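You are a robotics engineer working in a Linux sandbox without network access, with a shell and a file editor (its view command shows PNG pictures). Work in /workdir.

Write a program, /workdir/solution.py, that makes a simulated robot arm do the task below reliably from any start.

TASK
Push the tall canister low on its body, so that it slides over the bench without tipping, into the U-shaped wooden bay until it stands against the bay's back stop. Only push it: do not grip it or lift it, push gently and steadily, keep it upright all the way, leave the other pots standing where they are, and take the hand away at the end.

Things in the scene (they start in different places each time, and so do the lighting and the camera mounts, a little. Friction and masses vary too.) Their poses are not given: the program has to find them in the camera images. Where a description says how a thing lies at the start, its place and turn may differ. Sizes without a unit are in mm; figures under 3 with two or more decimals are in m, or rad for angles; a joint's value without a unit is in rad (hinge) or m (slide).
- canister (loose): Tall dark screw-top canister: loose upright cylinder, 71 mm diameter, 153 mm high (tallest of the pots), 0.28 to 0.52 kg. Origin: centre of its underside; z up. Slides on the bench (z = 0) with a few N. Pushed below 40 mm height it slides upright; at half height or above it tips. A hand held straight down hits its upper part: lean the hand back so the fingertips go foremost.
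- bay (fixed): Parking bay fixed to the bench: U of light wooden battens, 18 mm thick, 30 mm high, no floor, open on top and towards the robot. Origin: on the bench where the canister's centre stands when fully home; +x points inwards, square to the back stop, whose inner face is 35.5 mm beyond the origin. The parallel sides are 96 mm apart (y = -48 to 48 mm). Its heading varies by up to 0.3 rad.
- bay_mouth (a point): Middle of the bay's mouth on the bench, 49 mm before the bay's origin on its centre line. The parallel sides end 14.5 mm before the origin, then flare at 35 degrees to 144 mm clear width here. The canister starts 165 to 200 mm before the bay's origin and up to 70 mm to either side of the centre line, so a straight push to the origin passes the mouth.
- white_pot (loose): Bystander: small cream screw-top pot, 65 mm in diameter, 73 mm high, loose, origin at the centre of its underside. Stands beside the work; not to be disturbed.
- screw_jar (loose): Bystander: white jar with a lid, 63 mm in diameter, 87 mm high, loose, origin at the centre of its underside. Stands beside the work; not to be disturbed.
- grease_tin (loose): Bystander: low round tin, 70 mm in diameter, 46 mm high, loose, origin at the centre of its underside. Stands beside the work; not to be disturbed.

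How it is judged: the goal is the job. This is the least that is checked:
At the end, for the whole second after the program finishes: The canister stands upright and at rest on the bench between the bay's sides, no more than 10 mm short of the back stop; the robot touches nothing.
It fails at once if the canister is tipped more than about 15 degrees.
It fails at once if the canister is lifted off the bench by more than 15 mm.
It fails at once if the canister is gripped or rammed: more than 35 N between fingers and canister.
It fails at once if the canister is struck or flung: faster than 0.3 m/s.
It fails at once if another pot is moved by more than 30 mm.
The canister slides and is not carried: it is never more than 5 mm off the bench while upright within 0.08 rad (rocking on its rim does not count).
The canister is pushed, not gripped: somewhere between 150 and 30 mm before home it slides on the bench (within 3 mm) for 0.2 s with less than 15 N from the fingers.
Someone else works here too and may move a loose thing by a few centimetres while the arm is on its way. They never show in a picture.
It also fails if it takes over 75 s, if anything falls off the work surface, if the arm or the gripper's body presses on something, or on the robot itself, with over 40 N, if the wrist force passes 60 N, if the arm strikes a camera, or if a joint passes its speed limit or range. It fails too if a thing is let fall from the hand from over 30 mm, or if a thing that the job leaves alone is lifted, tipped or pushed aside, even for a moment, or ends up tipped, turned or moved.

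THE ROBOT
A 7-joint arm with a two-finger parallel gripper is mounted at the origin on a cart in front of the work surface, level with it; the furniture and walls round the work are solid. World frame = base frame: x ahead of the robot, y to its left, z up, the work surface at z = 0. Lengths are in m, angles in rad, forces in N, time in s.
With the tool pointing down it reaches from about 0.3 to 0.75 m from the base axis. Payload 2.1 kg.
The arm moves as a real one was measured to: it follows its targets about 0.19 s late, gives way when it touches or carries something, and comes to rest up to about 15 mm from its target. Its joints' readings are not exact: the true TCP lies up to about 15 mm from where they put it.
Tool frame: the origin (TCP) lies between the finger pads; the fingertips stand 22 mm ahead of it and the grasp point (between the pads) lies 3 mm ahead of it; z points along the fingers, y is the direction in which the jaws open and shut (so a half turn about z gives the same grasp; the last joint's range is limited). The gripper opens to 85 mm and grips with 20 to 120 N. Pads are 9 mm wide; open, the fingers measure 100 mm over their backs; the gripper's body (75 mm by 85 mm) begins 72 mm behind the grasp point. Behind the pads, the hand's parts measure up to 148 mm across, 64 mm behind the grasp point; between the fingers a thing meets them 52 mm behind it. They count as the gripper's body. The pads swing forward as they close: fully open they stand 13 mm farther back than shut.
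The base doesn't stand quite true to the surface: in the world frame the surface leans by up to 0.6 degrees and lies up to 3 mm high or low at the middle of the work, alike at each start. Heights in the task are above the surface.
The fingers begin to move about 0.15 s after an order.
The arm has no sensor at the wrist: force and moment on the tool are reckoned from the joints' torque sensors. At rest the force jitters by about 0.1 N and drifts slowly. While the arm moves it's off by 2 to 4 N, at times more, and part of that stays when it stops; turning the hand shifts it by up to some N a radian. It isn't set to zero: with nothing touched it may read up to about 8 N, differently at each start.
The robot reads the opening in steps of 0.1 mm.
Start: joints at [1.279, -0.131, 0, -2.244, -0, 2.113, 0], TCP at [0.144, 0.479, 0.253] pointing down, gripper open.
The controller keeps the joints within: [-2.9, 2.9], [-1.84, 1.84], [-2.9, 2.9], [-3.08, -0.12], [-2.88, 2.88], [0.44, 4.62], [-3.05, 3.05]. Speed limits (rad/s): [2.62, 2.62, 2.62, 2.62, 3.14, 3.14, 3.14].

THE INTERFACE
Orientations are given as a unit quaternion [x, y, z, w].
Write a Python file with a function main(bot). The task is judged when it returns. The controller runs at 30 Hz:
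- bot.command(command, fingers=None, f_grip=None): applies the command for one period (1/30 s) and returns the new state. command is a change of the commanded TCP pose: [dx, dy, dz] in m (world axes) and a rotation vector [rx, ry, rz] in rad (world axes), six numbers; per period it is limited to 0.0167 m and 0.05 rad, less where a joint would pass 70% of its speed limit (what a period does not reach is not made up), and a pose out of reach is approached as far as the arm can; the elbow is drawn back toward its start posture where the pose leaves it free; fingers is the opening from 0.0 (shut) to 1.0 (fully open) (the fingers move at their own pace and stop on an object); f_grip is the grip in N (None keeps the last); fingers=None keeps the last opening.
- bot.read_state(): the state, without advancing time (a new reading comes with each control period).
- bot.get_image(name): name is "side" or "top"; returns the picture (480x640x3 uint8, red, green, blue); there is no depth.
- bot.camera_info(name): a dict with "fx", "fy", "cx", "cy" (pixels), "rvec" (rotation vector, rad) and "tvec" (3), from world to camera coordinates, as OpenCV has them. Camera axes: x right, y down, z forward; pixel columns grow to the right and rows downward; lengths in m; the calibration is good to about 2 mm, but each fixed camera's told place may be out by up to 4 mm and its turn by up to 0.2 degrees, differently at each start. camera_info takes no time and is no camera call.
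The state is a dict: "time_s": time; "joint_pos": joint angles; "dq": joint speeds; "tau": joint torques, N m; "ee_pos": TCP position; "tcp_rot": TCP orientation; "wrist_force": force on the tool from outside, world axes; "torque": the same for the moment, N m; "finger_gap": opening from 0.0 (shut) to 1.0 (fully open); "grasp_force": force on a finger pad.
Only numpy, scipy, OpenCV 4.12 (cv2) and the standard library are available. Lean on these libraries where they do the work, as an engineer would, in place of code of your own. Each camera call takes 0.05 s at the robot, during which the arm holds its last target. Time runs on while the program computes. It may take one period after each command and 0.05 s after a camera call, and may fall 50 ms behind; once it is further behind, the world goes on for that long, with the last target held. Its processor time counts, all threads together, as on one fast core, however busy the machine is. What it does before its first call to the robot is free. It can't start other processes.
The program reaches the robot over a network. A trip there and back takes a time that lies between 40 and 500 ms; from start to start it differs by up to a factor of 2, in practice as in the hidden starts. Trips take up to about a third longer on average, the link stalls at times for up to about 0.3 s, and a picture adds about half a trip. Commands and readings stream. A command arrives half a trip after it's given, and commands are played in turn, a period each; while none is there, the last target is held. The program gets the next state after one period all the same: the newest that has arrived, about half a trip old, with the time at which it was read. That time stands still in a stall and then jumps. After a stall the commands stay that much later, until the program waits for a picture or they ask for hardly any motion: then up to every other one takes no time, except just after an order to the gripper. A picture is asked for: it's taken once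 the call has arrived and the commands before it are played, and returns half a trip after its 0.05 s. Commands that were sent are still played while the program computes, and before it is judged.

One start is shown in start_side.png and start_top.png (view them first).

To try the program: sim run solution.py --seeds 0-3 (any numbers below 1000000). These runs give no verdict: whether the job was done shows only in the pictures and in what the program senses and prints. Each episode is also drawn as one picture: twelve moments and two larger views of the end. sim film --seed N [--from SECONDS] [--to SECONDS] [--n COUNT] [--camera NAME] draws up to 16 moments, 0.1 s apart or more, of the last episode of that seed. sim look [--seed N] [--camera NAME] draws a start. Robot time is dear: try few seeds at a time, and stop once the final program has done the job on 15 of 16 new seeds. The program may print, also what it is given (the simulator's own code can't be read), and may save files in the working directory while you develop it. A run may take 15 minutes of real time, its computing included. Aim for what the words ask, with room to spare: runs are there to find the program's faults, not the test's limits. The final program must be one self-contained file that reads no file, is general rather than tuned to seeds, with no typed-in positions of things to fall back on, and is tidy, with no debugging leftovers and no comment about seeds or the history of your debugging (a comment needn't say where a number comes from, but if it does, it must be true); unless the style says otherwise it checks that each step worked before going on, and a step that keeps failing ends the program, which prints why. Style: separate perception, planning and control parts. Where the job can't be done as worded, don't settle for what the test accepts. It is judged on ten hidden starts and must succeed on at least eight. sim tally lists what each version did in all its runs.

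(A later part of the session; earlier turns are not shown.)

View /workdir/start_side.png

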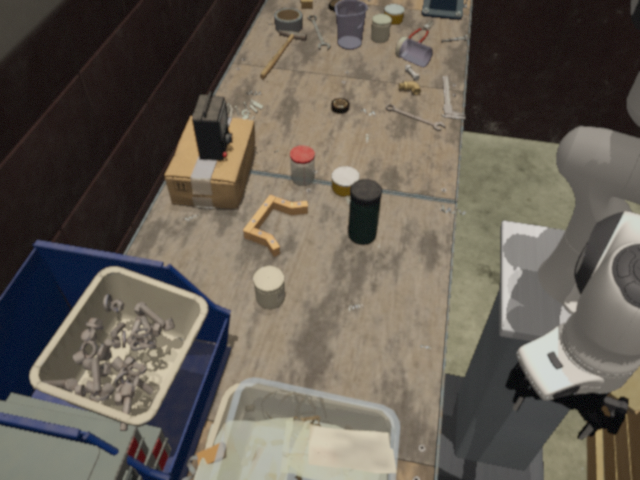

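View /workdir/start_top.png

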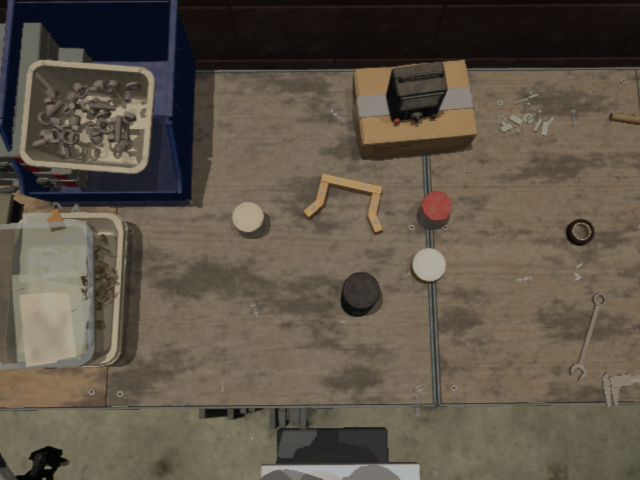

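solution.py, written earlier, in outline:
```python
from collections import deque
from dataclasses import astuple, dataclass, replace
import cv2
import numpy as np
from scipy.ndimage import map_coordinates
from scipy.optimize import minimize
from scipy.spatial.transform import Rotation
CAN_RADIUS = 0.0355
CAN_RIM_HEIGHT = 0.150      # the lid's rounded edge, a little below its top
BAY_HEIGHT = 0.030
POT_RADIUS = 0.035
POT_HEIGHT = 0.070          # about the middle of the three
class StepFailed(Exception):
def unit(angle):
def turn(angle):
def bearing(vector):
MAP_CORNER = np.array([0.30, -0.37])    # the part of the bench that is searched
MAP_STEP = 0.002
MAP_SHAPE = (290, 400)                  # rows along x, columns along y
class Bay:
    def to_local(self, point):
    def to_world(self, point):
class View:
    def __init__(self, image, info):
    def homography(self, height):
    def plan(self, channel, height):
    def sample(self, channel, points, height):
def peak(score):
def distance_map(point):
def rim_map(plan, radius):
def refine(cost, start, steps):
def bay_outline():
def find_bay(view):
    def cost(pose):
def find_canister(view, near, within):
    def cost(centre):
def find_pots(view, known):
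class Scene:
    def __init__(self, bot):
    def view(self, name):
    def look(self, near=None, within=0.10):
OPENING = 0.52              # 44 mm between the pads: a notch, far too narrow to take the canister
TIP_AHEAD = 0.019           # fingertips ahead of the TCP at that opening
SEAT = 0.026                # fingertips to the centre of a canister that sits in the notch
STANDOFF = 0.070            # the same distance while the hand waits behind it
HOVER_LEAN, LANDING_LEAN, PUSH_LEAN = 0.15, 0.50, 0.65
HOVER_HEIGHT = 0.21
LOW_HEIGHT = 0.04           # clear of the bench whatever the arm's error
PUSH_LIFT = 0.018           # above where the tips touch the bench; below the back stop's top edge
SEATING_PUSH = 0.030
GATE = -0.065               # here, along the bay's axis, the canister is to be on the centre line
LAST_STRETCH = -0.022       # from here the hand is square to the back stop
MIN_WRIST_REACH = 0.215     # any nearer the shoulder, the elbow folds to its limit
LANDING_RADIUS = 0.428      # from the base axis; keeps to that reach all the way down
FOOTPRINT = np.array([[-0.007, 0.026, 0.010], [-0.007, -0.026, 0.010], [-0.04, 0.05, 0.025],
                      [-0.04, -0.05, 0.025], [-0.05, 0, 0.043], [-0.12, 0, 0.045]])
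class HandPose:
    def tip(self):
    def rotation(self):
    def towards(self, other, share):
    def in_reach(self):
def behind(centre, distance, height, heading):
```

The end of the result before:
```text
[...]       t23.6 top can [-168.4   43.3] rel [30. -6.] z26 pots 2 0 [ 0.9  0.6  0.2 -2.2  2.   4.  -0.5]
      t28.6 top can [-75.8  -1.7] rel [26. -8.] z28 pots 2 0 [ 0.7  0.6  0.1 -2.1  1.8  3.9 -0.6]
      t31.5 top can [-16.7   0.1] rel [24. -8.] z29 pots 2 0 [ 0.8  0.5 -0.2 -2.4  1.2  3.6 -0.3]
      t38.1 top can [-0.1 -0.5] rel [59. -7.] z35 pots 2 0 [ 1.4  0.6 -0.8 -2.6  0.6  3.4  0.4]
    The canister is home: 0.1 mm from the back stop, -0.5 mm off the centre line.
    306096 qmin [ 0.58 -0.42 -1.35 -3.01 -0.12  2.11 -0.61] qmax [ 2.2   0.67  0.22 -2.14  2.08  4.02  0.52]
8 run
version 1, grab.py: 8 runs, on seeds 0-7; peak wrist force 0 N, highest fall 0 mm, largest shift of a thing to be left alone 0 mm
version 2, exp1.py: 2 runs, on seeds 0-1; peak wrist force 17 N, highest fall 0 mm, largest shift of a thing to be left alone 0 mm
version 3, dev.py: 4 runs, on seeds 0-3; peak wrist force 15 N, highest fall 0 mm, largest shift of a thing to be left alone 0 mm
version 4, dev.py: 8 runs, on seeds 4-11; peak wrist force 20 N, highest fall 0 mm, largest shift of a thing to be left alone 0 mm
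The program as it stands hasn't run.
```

```bash
cd /workdir; python3 - <<'E'
import pickle,cv2,numpy as np
a=pickle.load(open('exp/r555088.pkl','rb'))[2];b=pickle.load(open('exp/r306096.pkl','rb'))[2]
print([(round(i[0],1),i[1]) for i in a])
ims=[a[3],a[5],a[6],b[1],b[6],b[8]]
cv2.imwrite('o.png',np.vstack([np.hstack([i[2][...,::-1] for i in ims[k:k+3]]) for k in(0,3)]))
E
ls pics | tail -3; time sim look --seed 100 --camera top
```

View /workdir/o.png

```bash
cd /workdir; cp pics/film_*_11.png f11.png
```

View /workdir/f11.png

```text
[(0.3, 'side'), (0.7, 'top'), (1.1, 'top'), (4.9, 'top'), (6.9, 'top'), (9.0, 'top'), (9.4, 'side'), (13.0, 'top'), (14.7, 'top'), (21.3, 'top'), (25.0, 'top'), (29.9, 'top'), (32.5, 'top'), (39.2, 'top')]
film_22_7.png
film_22_8.png
film_22_9.png
picture: /workdir/pics/look_1.png

real	0m6.267s
user	0m0.067s
sys	0m0.021s
```

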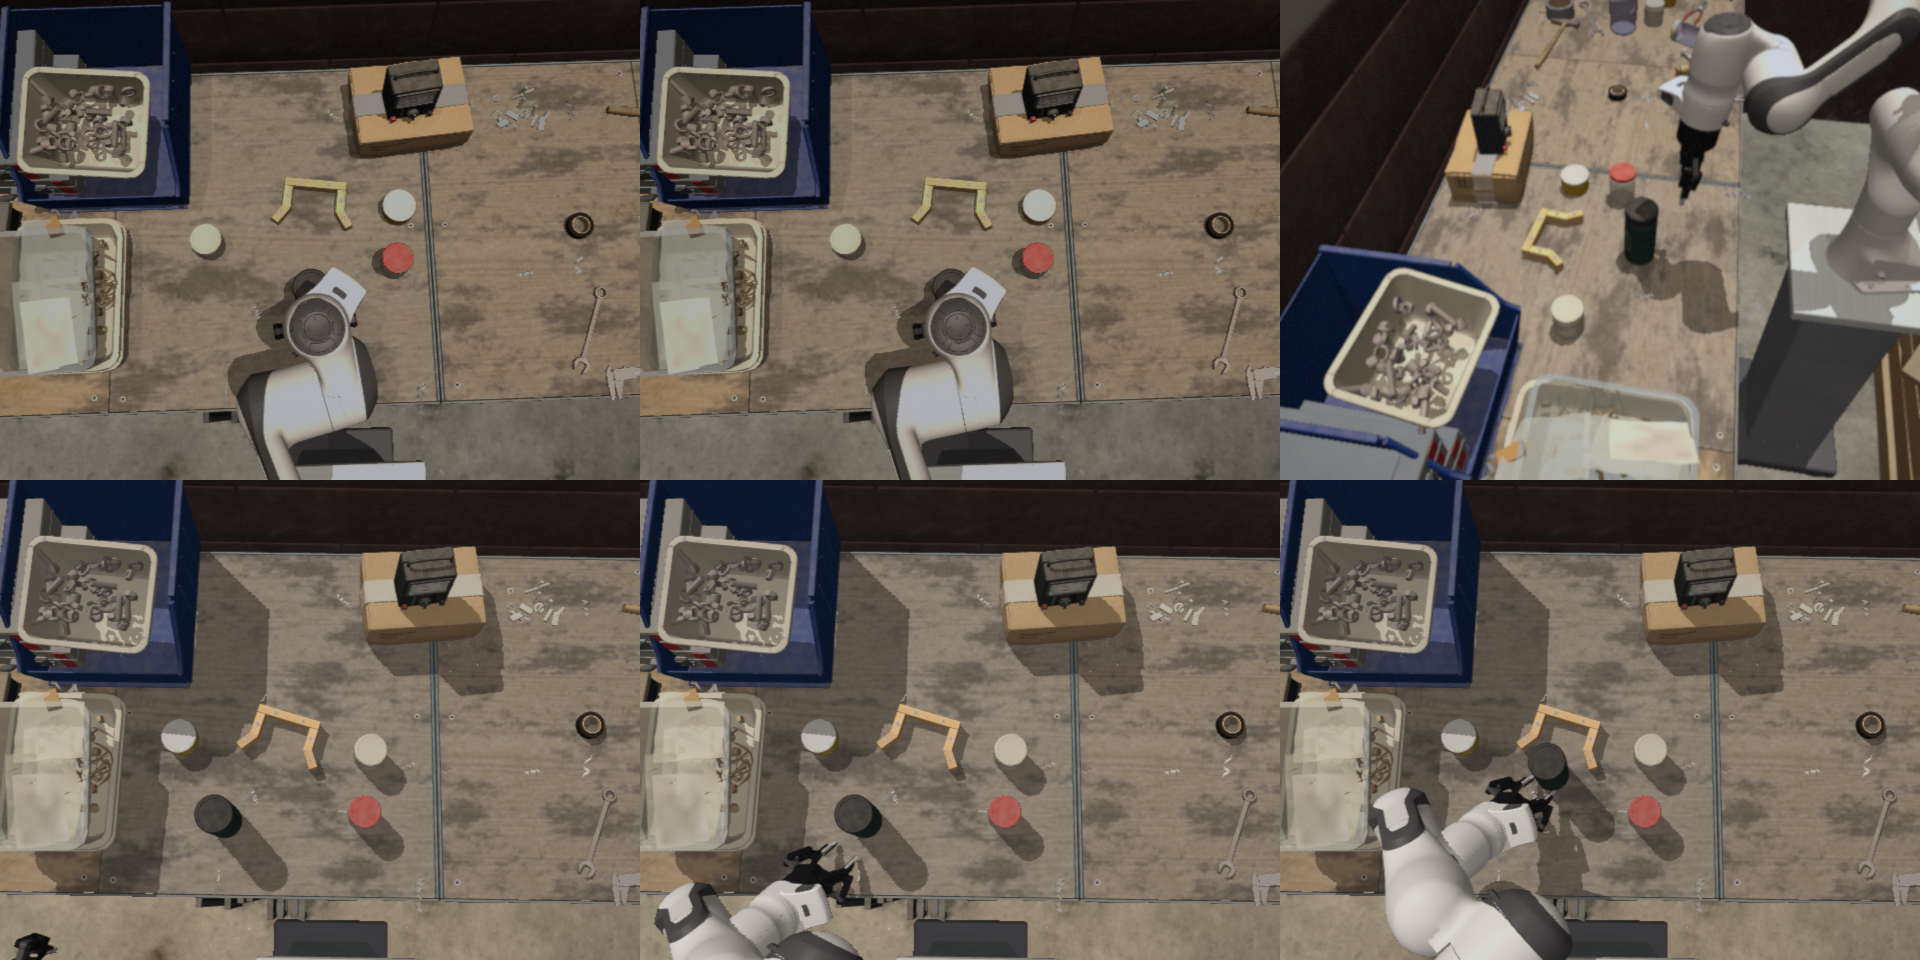

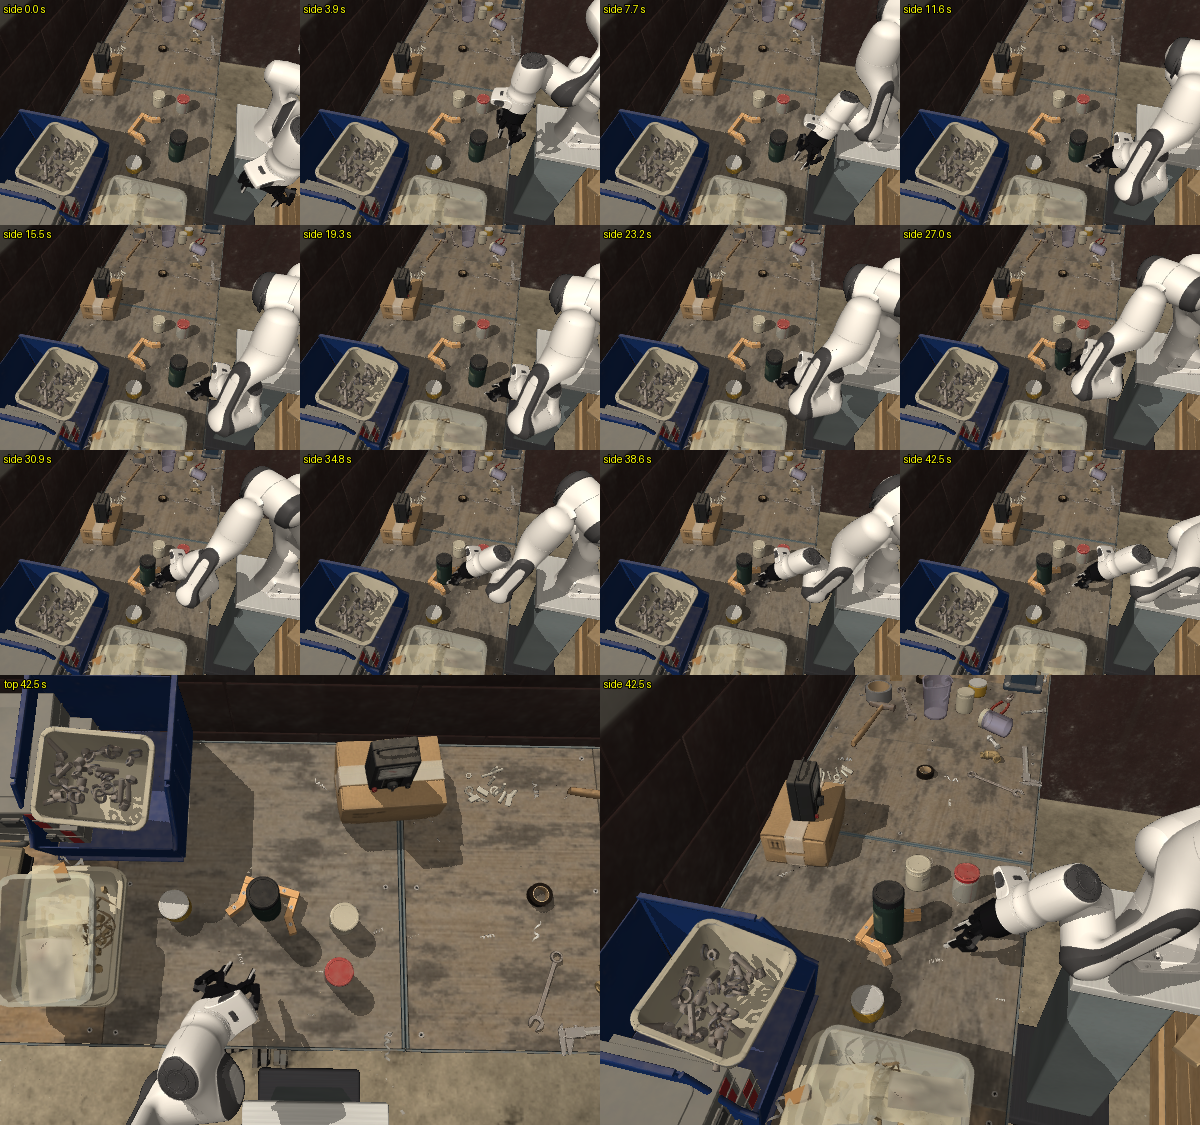

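```bash
cd /workdir; mkdir -p looks; for i in $(seq 100 179); do p=$(sim look --seed $i --camera top | awk '{print $2}'); mv $p looks/$i.png; done
cat > survey.py <<'E'
import solution as S,cv2,json,glob,numpy as np
Is=[json.load(open(f))['top'] for f in sorted(glob.glob('data/*.json'))]
ref=cv2.imread('data/159266_top.png');I=Is[0]
sift=cv2.SIFT_create();k0,d0=sift.detectAndCompute(ref,None);v0=S.View(ref,I)
def info(im):
    k,d=sift.detectAndCompute(im,None);m=[a for a,b in cv2.BFMatcher().knnMatch(d0,d,2) if a.distance<.75*b.distance]
    P=cv2.perspectiveTransform(np.float64([k0[a.queryIdx].pt for a in m])[:,None],np.linalg.inv(v0.homography(0)))[:,0]
    ok,r,t,_=cv2.solvePnPRansac(np.c_[P,np.zeros(len(P))],np.float64([k[a.trainIdx].pt for a in m]),v0.matrix,None,np.array(I['rvec']),np.array(I['tvec']),True,300,1.5)
    return dict(I,rvec=r.ravel(),tvec=t.ravel())
if __name__=='__main__':
  for f in sorted(glob.glob('looks/*.png')):
    im=cv2.imread(f);v=S.View(im[...,::-1],info(im));b=S.find_bay(v)
    if b is None:print(f,'NO BAY');continue
    c=S.find_canister(v,b.to_world([-.18,0]),.16);P=S.find_pots(v,[])
    if c is None:print(f,'NO CAN');continue
    try:st=S.plan_standoff(b,c,P);la=S.plan_landing(st,c,P);x=(round(st.heading,2),round(st.heading-S.bearing(c),2),round(la.heading-S.bearing(c),2))
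    except S.StepFailed as e:x=e
    print(f,b.origin.round(2),round(b.heading,2),c.round(2),'r',np.linalg.norm(c).round(3),b.to_local(c).round(3),len(P),np.array(x))
E
python3 survey.py
python3 - <<'E'
import cv2,numpy as np,json
a=cv2.imread('data/159266_top.png')[180:420,0:200];b=cv2.imread('data/159266_side.png')[340:480,180:440]
cv2.imwrite('o.png',np.hstack([cv2.resize(a,None,fx=3,fy=3),cv2.copyMakeBorder(cv2.resize(b,None,fx=3,fy=3),0,300,0,0,0)]))
E
```

View /workdir/o.png

```text
looks/100.png [0.7  0.02] -0.27 [0.59 0.08] r 0.596 [-0.119  0.026] 3 [-0.55 -0.68  0.  ]
looks/101.png [0.68 0.08] 0.06 [0.48 0.13] r 0.494 [-0.198  0.057] 3 [-0.23 -0.49  0.  ]
looks/102.png [0.63 0.09] -0.12 [0.46 0.12] r 0.474 [-0.172  0.   ] 3 [-0.12 -0.37  0.18]
looks/103.png [ 0.68 -0.06] 0.22 [ 0.53 -0.15] r 0.555 [-0.162 -0.064] 3 [0.62 0.9  0.  ]
looks/104.png [0.68 0.04] -0.22 [0.51 0.11] r 0.518 [-0.182  0.032] 3 [-0.41 -0.63  0.  ]
looks/105.png [0.65 0.07] 0.0 [0.46 0.03] r 0.466 [-0.188 -0.037] 3 [ 0.36  0.29 -0.24]
looks/106.png [ 0.67 -0.09] -0.01 [ 0.52 -0.14] r 0.542 [-0.142 -0.054] 2 [0.42 0.69 0.  ]
looks/107.png [ 0.67 -0.04] 0.14 [ 0.5  -0.13] r 0.515 [-0.181 -0.061] 3 [0.49 0.74 0.  ]
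looks/108.png [0.64 0.1 ] -0.09 [0.45 0.06] r 0.456 [-0.184 -0.058] 3 [ 0.48  0.35 -0.26]
looks/109.png [0.67 0.05] -0.05 [0.49 0.02] r 0.494 [-0.176 -0.036] 3 [0.22 0.17 0.  ]
looks/110.png [0.7 0. ] 0.0 [0.52 0.06] r 0.52 [-0.179  0.055] 3 [-0.31 -0.42  0.  ]
looks/111.png [ 0.6  -0.05] 0.1 [ 0.43 -0.12] r 0.444 [-0.181 -0.053] 3 [ 0.4   0.68 -0.3 ]
looks/112.png [0.67 0.07] -0.28 [0.49 0.13] r 0.502 [-0.189  0.006] 3 [-0.32 -0.57  0.  ]
looks/113.png [ 0.66 -0.08] 0.06 [ 0.47 -0.02] r 0.471 [-0.185  0.073] 3 [-0.32 -0.28  0.2 ]
looks/114.png [ 0.68 -0.07] 0.12 [ 0.5  -0.07] r 0.506 [-0.179  0.023] 3 [-0.01  0.13  0.  ]
looks/115.png [0.63 0.11] 0.19 [0.45 0.02] r 0.448 [-0.196 -0.054] 3 [ 0.47  0.42 -0.28]
looks/116.png [0.68 0.18] 0.27 [0.5  0.15] r 0.525 [-0.173  0.013] 3 [ 0.18 -0.1   0.  ]
looks/117.png [ 0.7  -0.07] -0.07 [ 0.54 -0.09] r 0.545 [-0.161 -0.024] 3 [0.11 0.27 0.  ]
looks/118.png [0.65 0.1 ] -0.17 [0.46 0.07] r 0.468 [-0.182 -0.062] 3 [-0.13 -0.29  0.22]
looks/119.png [0.61 0.11] -0.21 [0.43 0.08] r 0.435 [-0.168 -0.068] 3 [-0.21 -0.39  0.32]
looks/120.png [ 0.66 -0.07] 0.1 [ 0.5  -0.09] r 0.511 [-0.159 -0.   ] 3 [0.1  0.27 0.  ]
looks/121.png [ 0.68 -0.04] 0.05 [ 0.5  -0.01] r 0.498 [-0.179  0.04 ] 3 [-0.18 -0.17  0.  ]
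looks/122.png [ 0.66 -0.1 ] -0.16 [ 0.5  -0.07] r 0.503 [-0.163 -0.002] 3 [-0.15 -0.01  0.  ]
looks/123.png [ 0.69 -0.1 ] -0.18 [ 0.52 -0.03] r 0.522 [-0.176  0.046] 3 [-0.46 -0.41  0.  ]
looks/124.png [0.7  0.06] 0.15 [0.53 0.1 ] r 0.538 [-0.16   0.066] 3 [-0.27 -0.46  0.  ]
looks/125.png [ 0.69 -0.  ] -0.19 [0.51 0.08] r 0.52 [-0.192  0.045] 3 [-0.43 -0.58  0.  ]
looks/126.png [0.65 0.19] 0.29 [0.48 0.08] r 0.485 [-0.195 -0.056] 3 [ 0.58  0.42 -0.14]
looks/127.png [ 0.61 -0.09] 0.25 [ 0.42 -0.12] r 0.439 [-0.191  0.012] 3 [ 0.18  0.46 -0.3 ]
looks/128.png [ 0.7  -0.07] -0.06 [ 0.51 -0.04] r 0.514 [-0.19   0.013] 3 [-0.13 -0.04  0.  ]
looks/129.png [ 0.68 -0.07] 0.24 [ 0.5  -0.07] r 0.509 [-0.171  0.037] 3 [0.01 0.15 0.  ]
looks/130.png [ 0.64 -0.07] -0.05 [ 0.47 -0.06] r 0.471 [-0.172 -0.007] 3 [ 0.14  0.27 -0.2 ]
looks/131.png [0.59 0.04] -0.2 [0.41 0.15] r 0.438 [-0.196  0.071] 3 [-0.54 -0.89  0.3 ]
looks/132.png [0.58 0.19] 0.25 [0.38 0.18] r 0.421 [-0.195  0.04 ] 2 [-0.01 -0.45  0.34]
looks/133.png [0.66 0.02] 0.06 [ 0.5  -0.03] r 0.502 [-0.164 -0.041] 3 [0.33 0.4  0.  ]
looks/134.png [ 0.7 -0. ] 0.17 [0.51 0.  ] r 0.506 [-0.185  0.04 ] 3 [-0.05 -0.06  0.  ]
looks/135.png [ 0.69 -0.05] 0.31 [ 0.52 -0.14] r 0.539 [-0.195 -0.037] 3 [0.51 0.78 0.  ]
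looks/136.png [ 0.62 -0.09] -0.07 [ 0.45 -0.08] r 0.456 [-0.169  0.001] 3 [ 0.17  0.34 -0.26]
looks/137.png [ 0.7  -0.05] 0.09 [ 0.51 -0.07] r 0.516 [-0.186 -0.   ] 3 [0.09 0.22 0.  ]
looks/138.png [0.7  0.14] 0.28 [0.54 0.11] r 0.551 [-0.159  0.012] 3 [ 0.19 -0.01  0.  ]
looks/139.png [0.63 0.1 ] -0.25 [0.46 0.08] r 0.464 [-0.164 -0.06 ] 3 [-0.17 -0.34  0.24]
looks/140.png [0.61 0.08] -0.16 [0.44 0.12] r 0.454 [-0.173  0.011] 3 [-0.23 -0.5   0.28]
looks/141.png [0.58 0.11] -0.19 [0.41 0.15] r 0.44 [-0.175  0.011] 3 [-0.26 -0.61  0.3 ]
looks/142.png [ 0.67 -0.09] 0.28 [ 0.51 -0.09] r 0.513 [-0.161  0.049] 3 [-0.05  0.12  0.  ]
looks/143.png [0.69 0.19] 0.09 [0.53 0.24] r 0.58 [-0.162  0.061] 3 [-0.31 -0.74  0.  ]
looks/144.png [ 0.68 -0.11] -0.23 [ 0.49 -0.13] r 0.507 [-0.178 -0.062] 3 [0.12 0.37 0.  ]
looks/145.png [ 0.68 -0.05] -0.16 [ 0.53 -0.  ] r 0.526 [-0.165  0.024] 3 [-0.33 -0.32  0.  ]
looks/146.png [ 0.6  -0.02] -0.1 [ 0.42 -0.06] r 0.422 [-0.174 -0.049] 3 [ 0.3   0.43 -0.3 ]
looks/147.png [0.68 0.12] 0.03 [0.51 0.09] r 0.521 [-0.163 -0.032] 3 [0.25 0.08 0.  ]
looks/148.png [ 0.68 -0.05] 0.11 [ 0.49 -0.01] r 0.495 [-0.179  0.062] 3 [-0.24 -0.23  0.  ]
looks/149.png [ 0.67 -0.05] 0.14 [ 0.51 -0.12] r 0.523 [-0.176 -0.049] 3 [0.43 0.67 0.  ]
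looks/150.png [0.63 0.07] -0.1 [0.47 0.12] r 0.482 [-0.169  0.037] 3 [-0.33 -0.6   0.16]
looks/151.png [ 0.61 -0.09] 0.12 [ 0.44 -0.12] r 0.455 [-0.171 -0.005] 3 [ 0.16  0.42 -0.28]
looks/152.png [ 0.68 -0.05] 0.04 [ 0.5  -0.02] r 0.497 [-0.177  0.043] 3 [-0.22 -0.19  0.  ]
looks/153.png [0.67 0.07] 0.22 [0.49 0.09] r 0.496 [-0.176  0.059] 3 [-0.12 -0.31  0.  ]
looks/154.png [0.67 0.01] -0.2 [ 0.54 -0.03] r 0.543 [-0.121 -0.073] 3 [0.22 0.28 0.  ]
looks/155.png [0.69 0.14] 0.09 [0.49 0.16] r 0.515 [-0.193  0.031] 3 [-0.08 -0.39  0.  ]
looks/156.png [ 0.65 -0.1 ] -0.25 [ 0.49 -0.02] r 0.486 [-0.182  0.036] 3 [-0.45 -0.41  0.  ]
looks/157.png [0.61 0.15] -0.19 [0.44 0.25] r 0.506 [-0.181  0.066] 3 [-0.55 -1.06  0.  ]
looks/158.png [0.7  0.05] 0.07 [0.52 0.1 ] r 0.534 [-0.169  0.066] 3 [-0.32 -0.52  0.  ]
looks/159.png [0.63 0.09] -0.12 [0.47 0.1 ] r 0.484 [-0.155 -0.012] 3 [-0.03 -0.23  0.14]
looks/160.png [0.68 0.02] 0.09 [ 0.51 -0.02] r 0.511 [-0.172 -0.02 ] 3 [0.22 0.25 0.  ]
looks/161.png [0.65 0.09] -0.11 [0.46 0.07] r 0.465 [-0.183 -0.04 ] 3 [-0.18 -0.33  0.24]
looks/162.png [ 0.64 -0.11] 0.09 [ 0.5  -0.14] r 0.523 [-0.139 -0.016] 0 [0.24 0.51 0.  ]
looks/163.png [ 0.68 -0.09] 0.19 [ 0.5  -0.13] r 0.515 [-0.189 -0.001] 3 [0.19 0.44 0.  ]
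looks/164.png [ 0.66 -0.03] -0.2 [0.5  0.07] r 0.504 [-0.182  0.066] 3 [-0.56 -0.7   0.  ]
looks/165.png [0.69 0.01] 0.27 [ 0.56 -0.09] r 0.565 [-0.152 -0.067] 3 [0.73 0.89 0.  ]
looks/166.png [ 0.68 -0.09] -0.16 [ 0.51 -0.04] r 0.511 [-0.173  0.027] 3 [-0.34 -0.26  0.  ]
looks/167.png [0.72 0.06] -0.2 [0.56 0.08] r 0.565 [-0.164 -0.014] 3 [-0.11 -0.25  0.  ]
looks/168.png [ 0.68 -0.09] 0.19 [ 0.51 -0.15] r 0.536 [-0.171 -0.029] 3 [0.38 0.67 0.  ]
looks/169.png [0.66 0.06] 0.13 [ 0.48 -0.01] r 0.483 [-0.186 -0.043] 3 [ 0.37  0.38 -0.14]
looks/170.png [0.64 0.11] 0.29 [0.45 0.12] r 0.465 [-0.179  0.063] 3 [-0.07 -0.32  0.24]
looks/171.png [0.65 0.15] -0.14 [0.51 0.2 ] r 0.547 [-0.143  0.024] 3 [-0.36 -0.72  0.  ]
looks/172.png [0.65 0.07] -0.12 [0.48 0.07] r 0.488 [-0.164 -0.015] 3 [-0.06 -0.21  0.  ]
looks/173.png [0.68 0.  ] 0.0 [0.5  0.02] r 0.505 [-0.179  0.02 ] 3 [-0.12 -0.16  0.  ]
looks/174.png [0.71 0.05] 0.01 [0.49 0.08] r 0.495 [-0.219  0.03 ] 3 [-0.12 -0.29  0.  ]
looks/175.png [0.69 0.03] -0.26 [0.49 0.06] r 0.495 [-0.195 -0.022] 3 [-0.14 -0.27  0.  ]
looks/176.png [ 0.69 -0.07] 0.22 [ 0.53 -0.13] r 0.546 [-0.171 -0.021] 3 [0.36 0.6  0.  ]
looks/177.png [ 0.58 -0.08] 0.03 [ 0.42 -0.13] r 0.442 [-0.158 -0.044] 3 [ 0.34  0.63 -0.3 ]
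looks/178.png [ 0.61 -0.1 ] 0.18 [ 0.43 -0.13] r 0.449 [-0.183  0.009] 3 [ 0.13  0.42 -0.28]
looks/179.png [0.69 0.02] -0.21 [0.52 0.  ] r 0.517 [-0.164 -0.051] 3 [0.13 0.12 0.  ]
```

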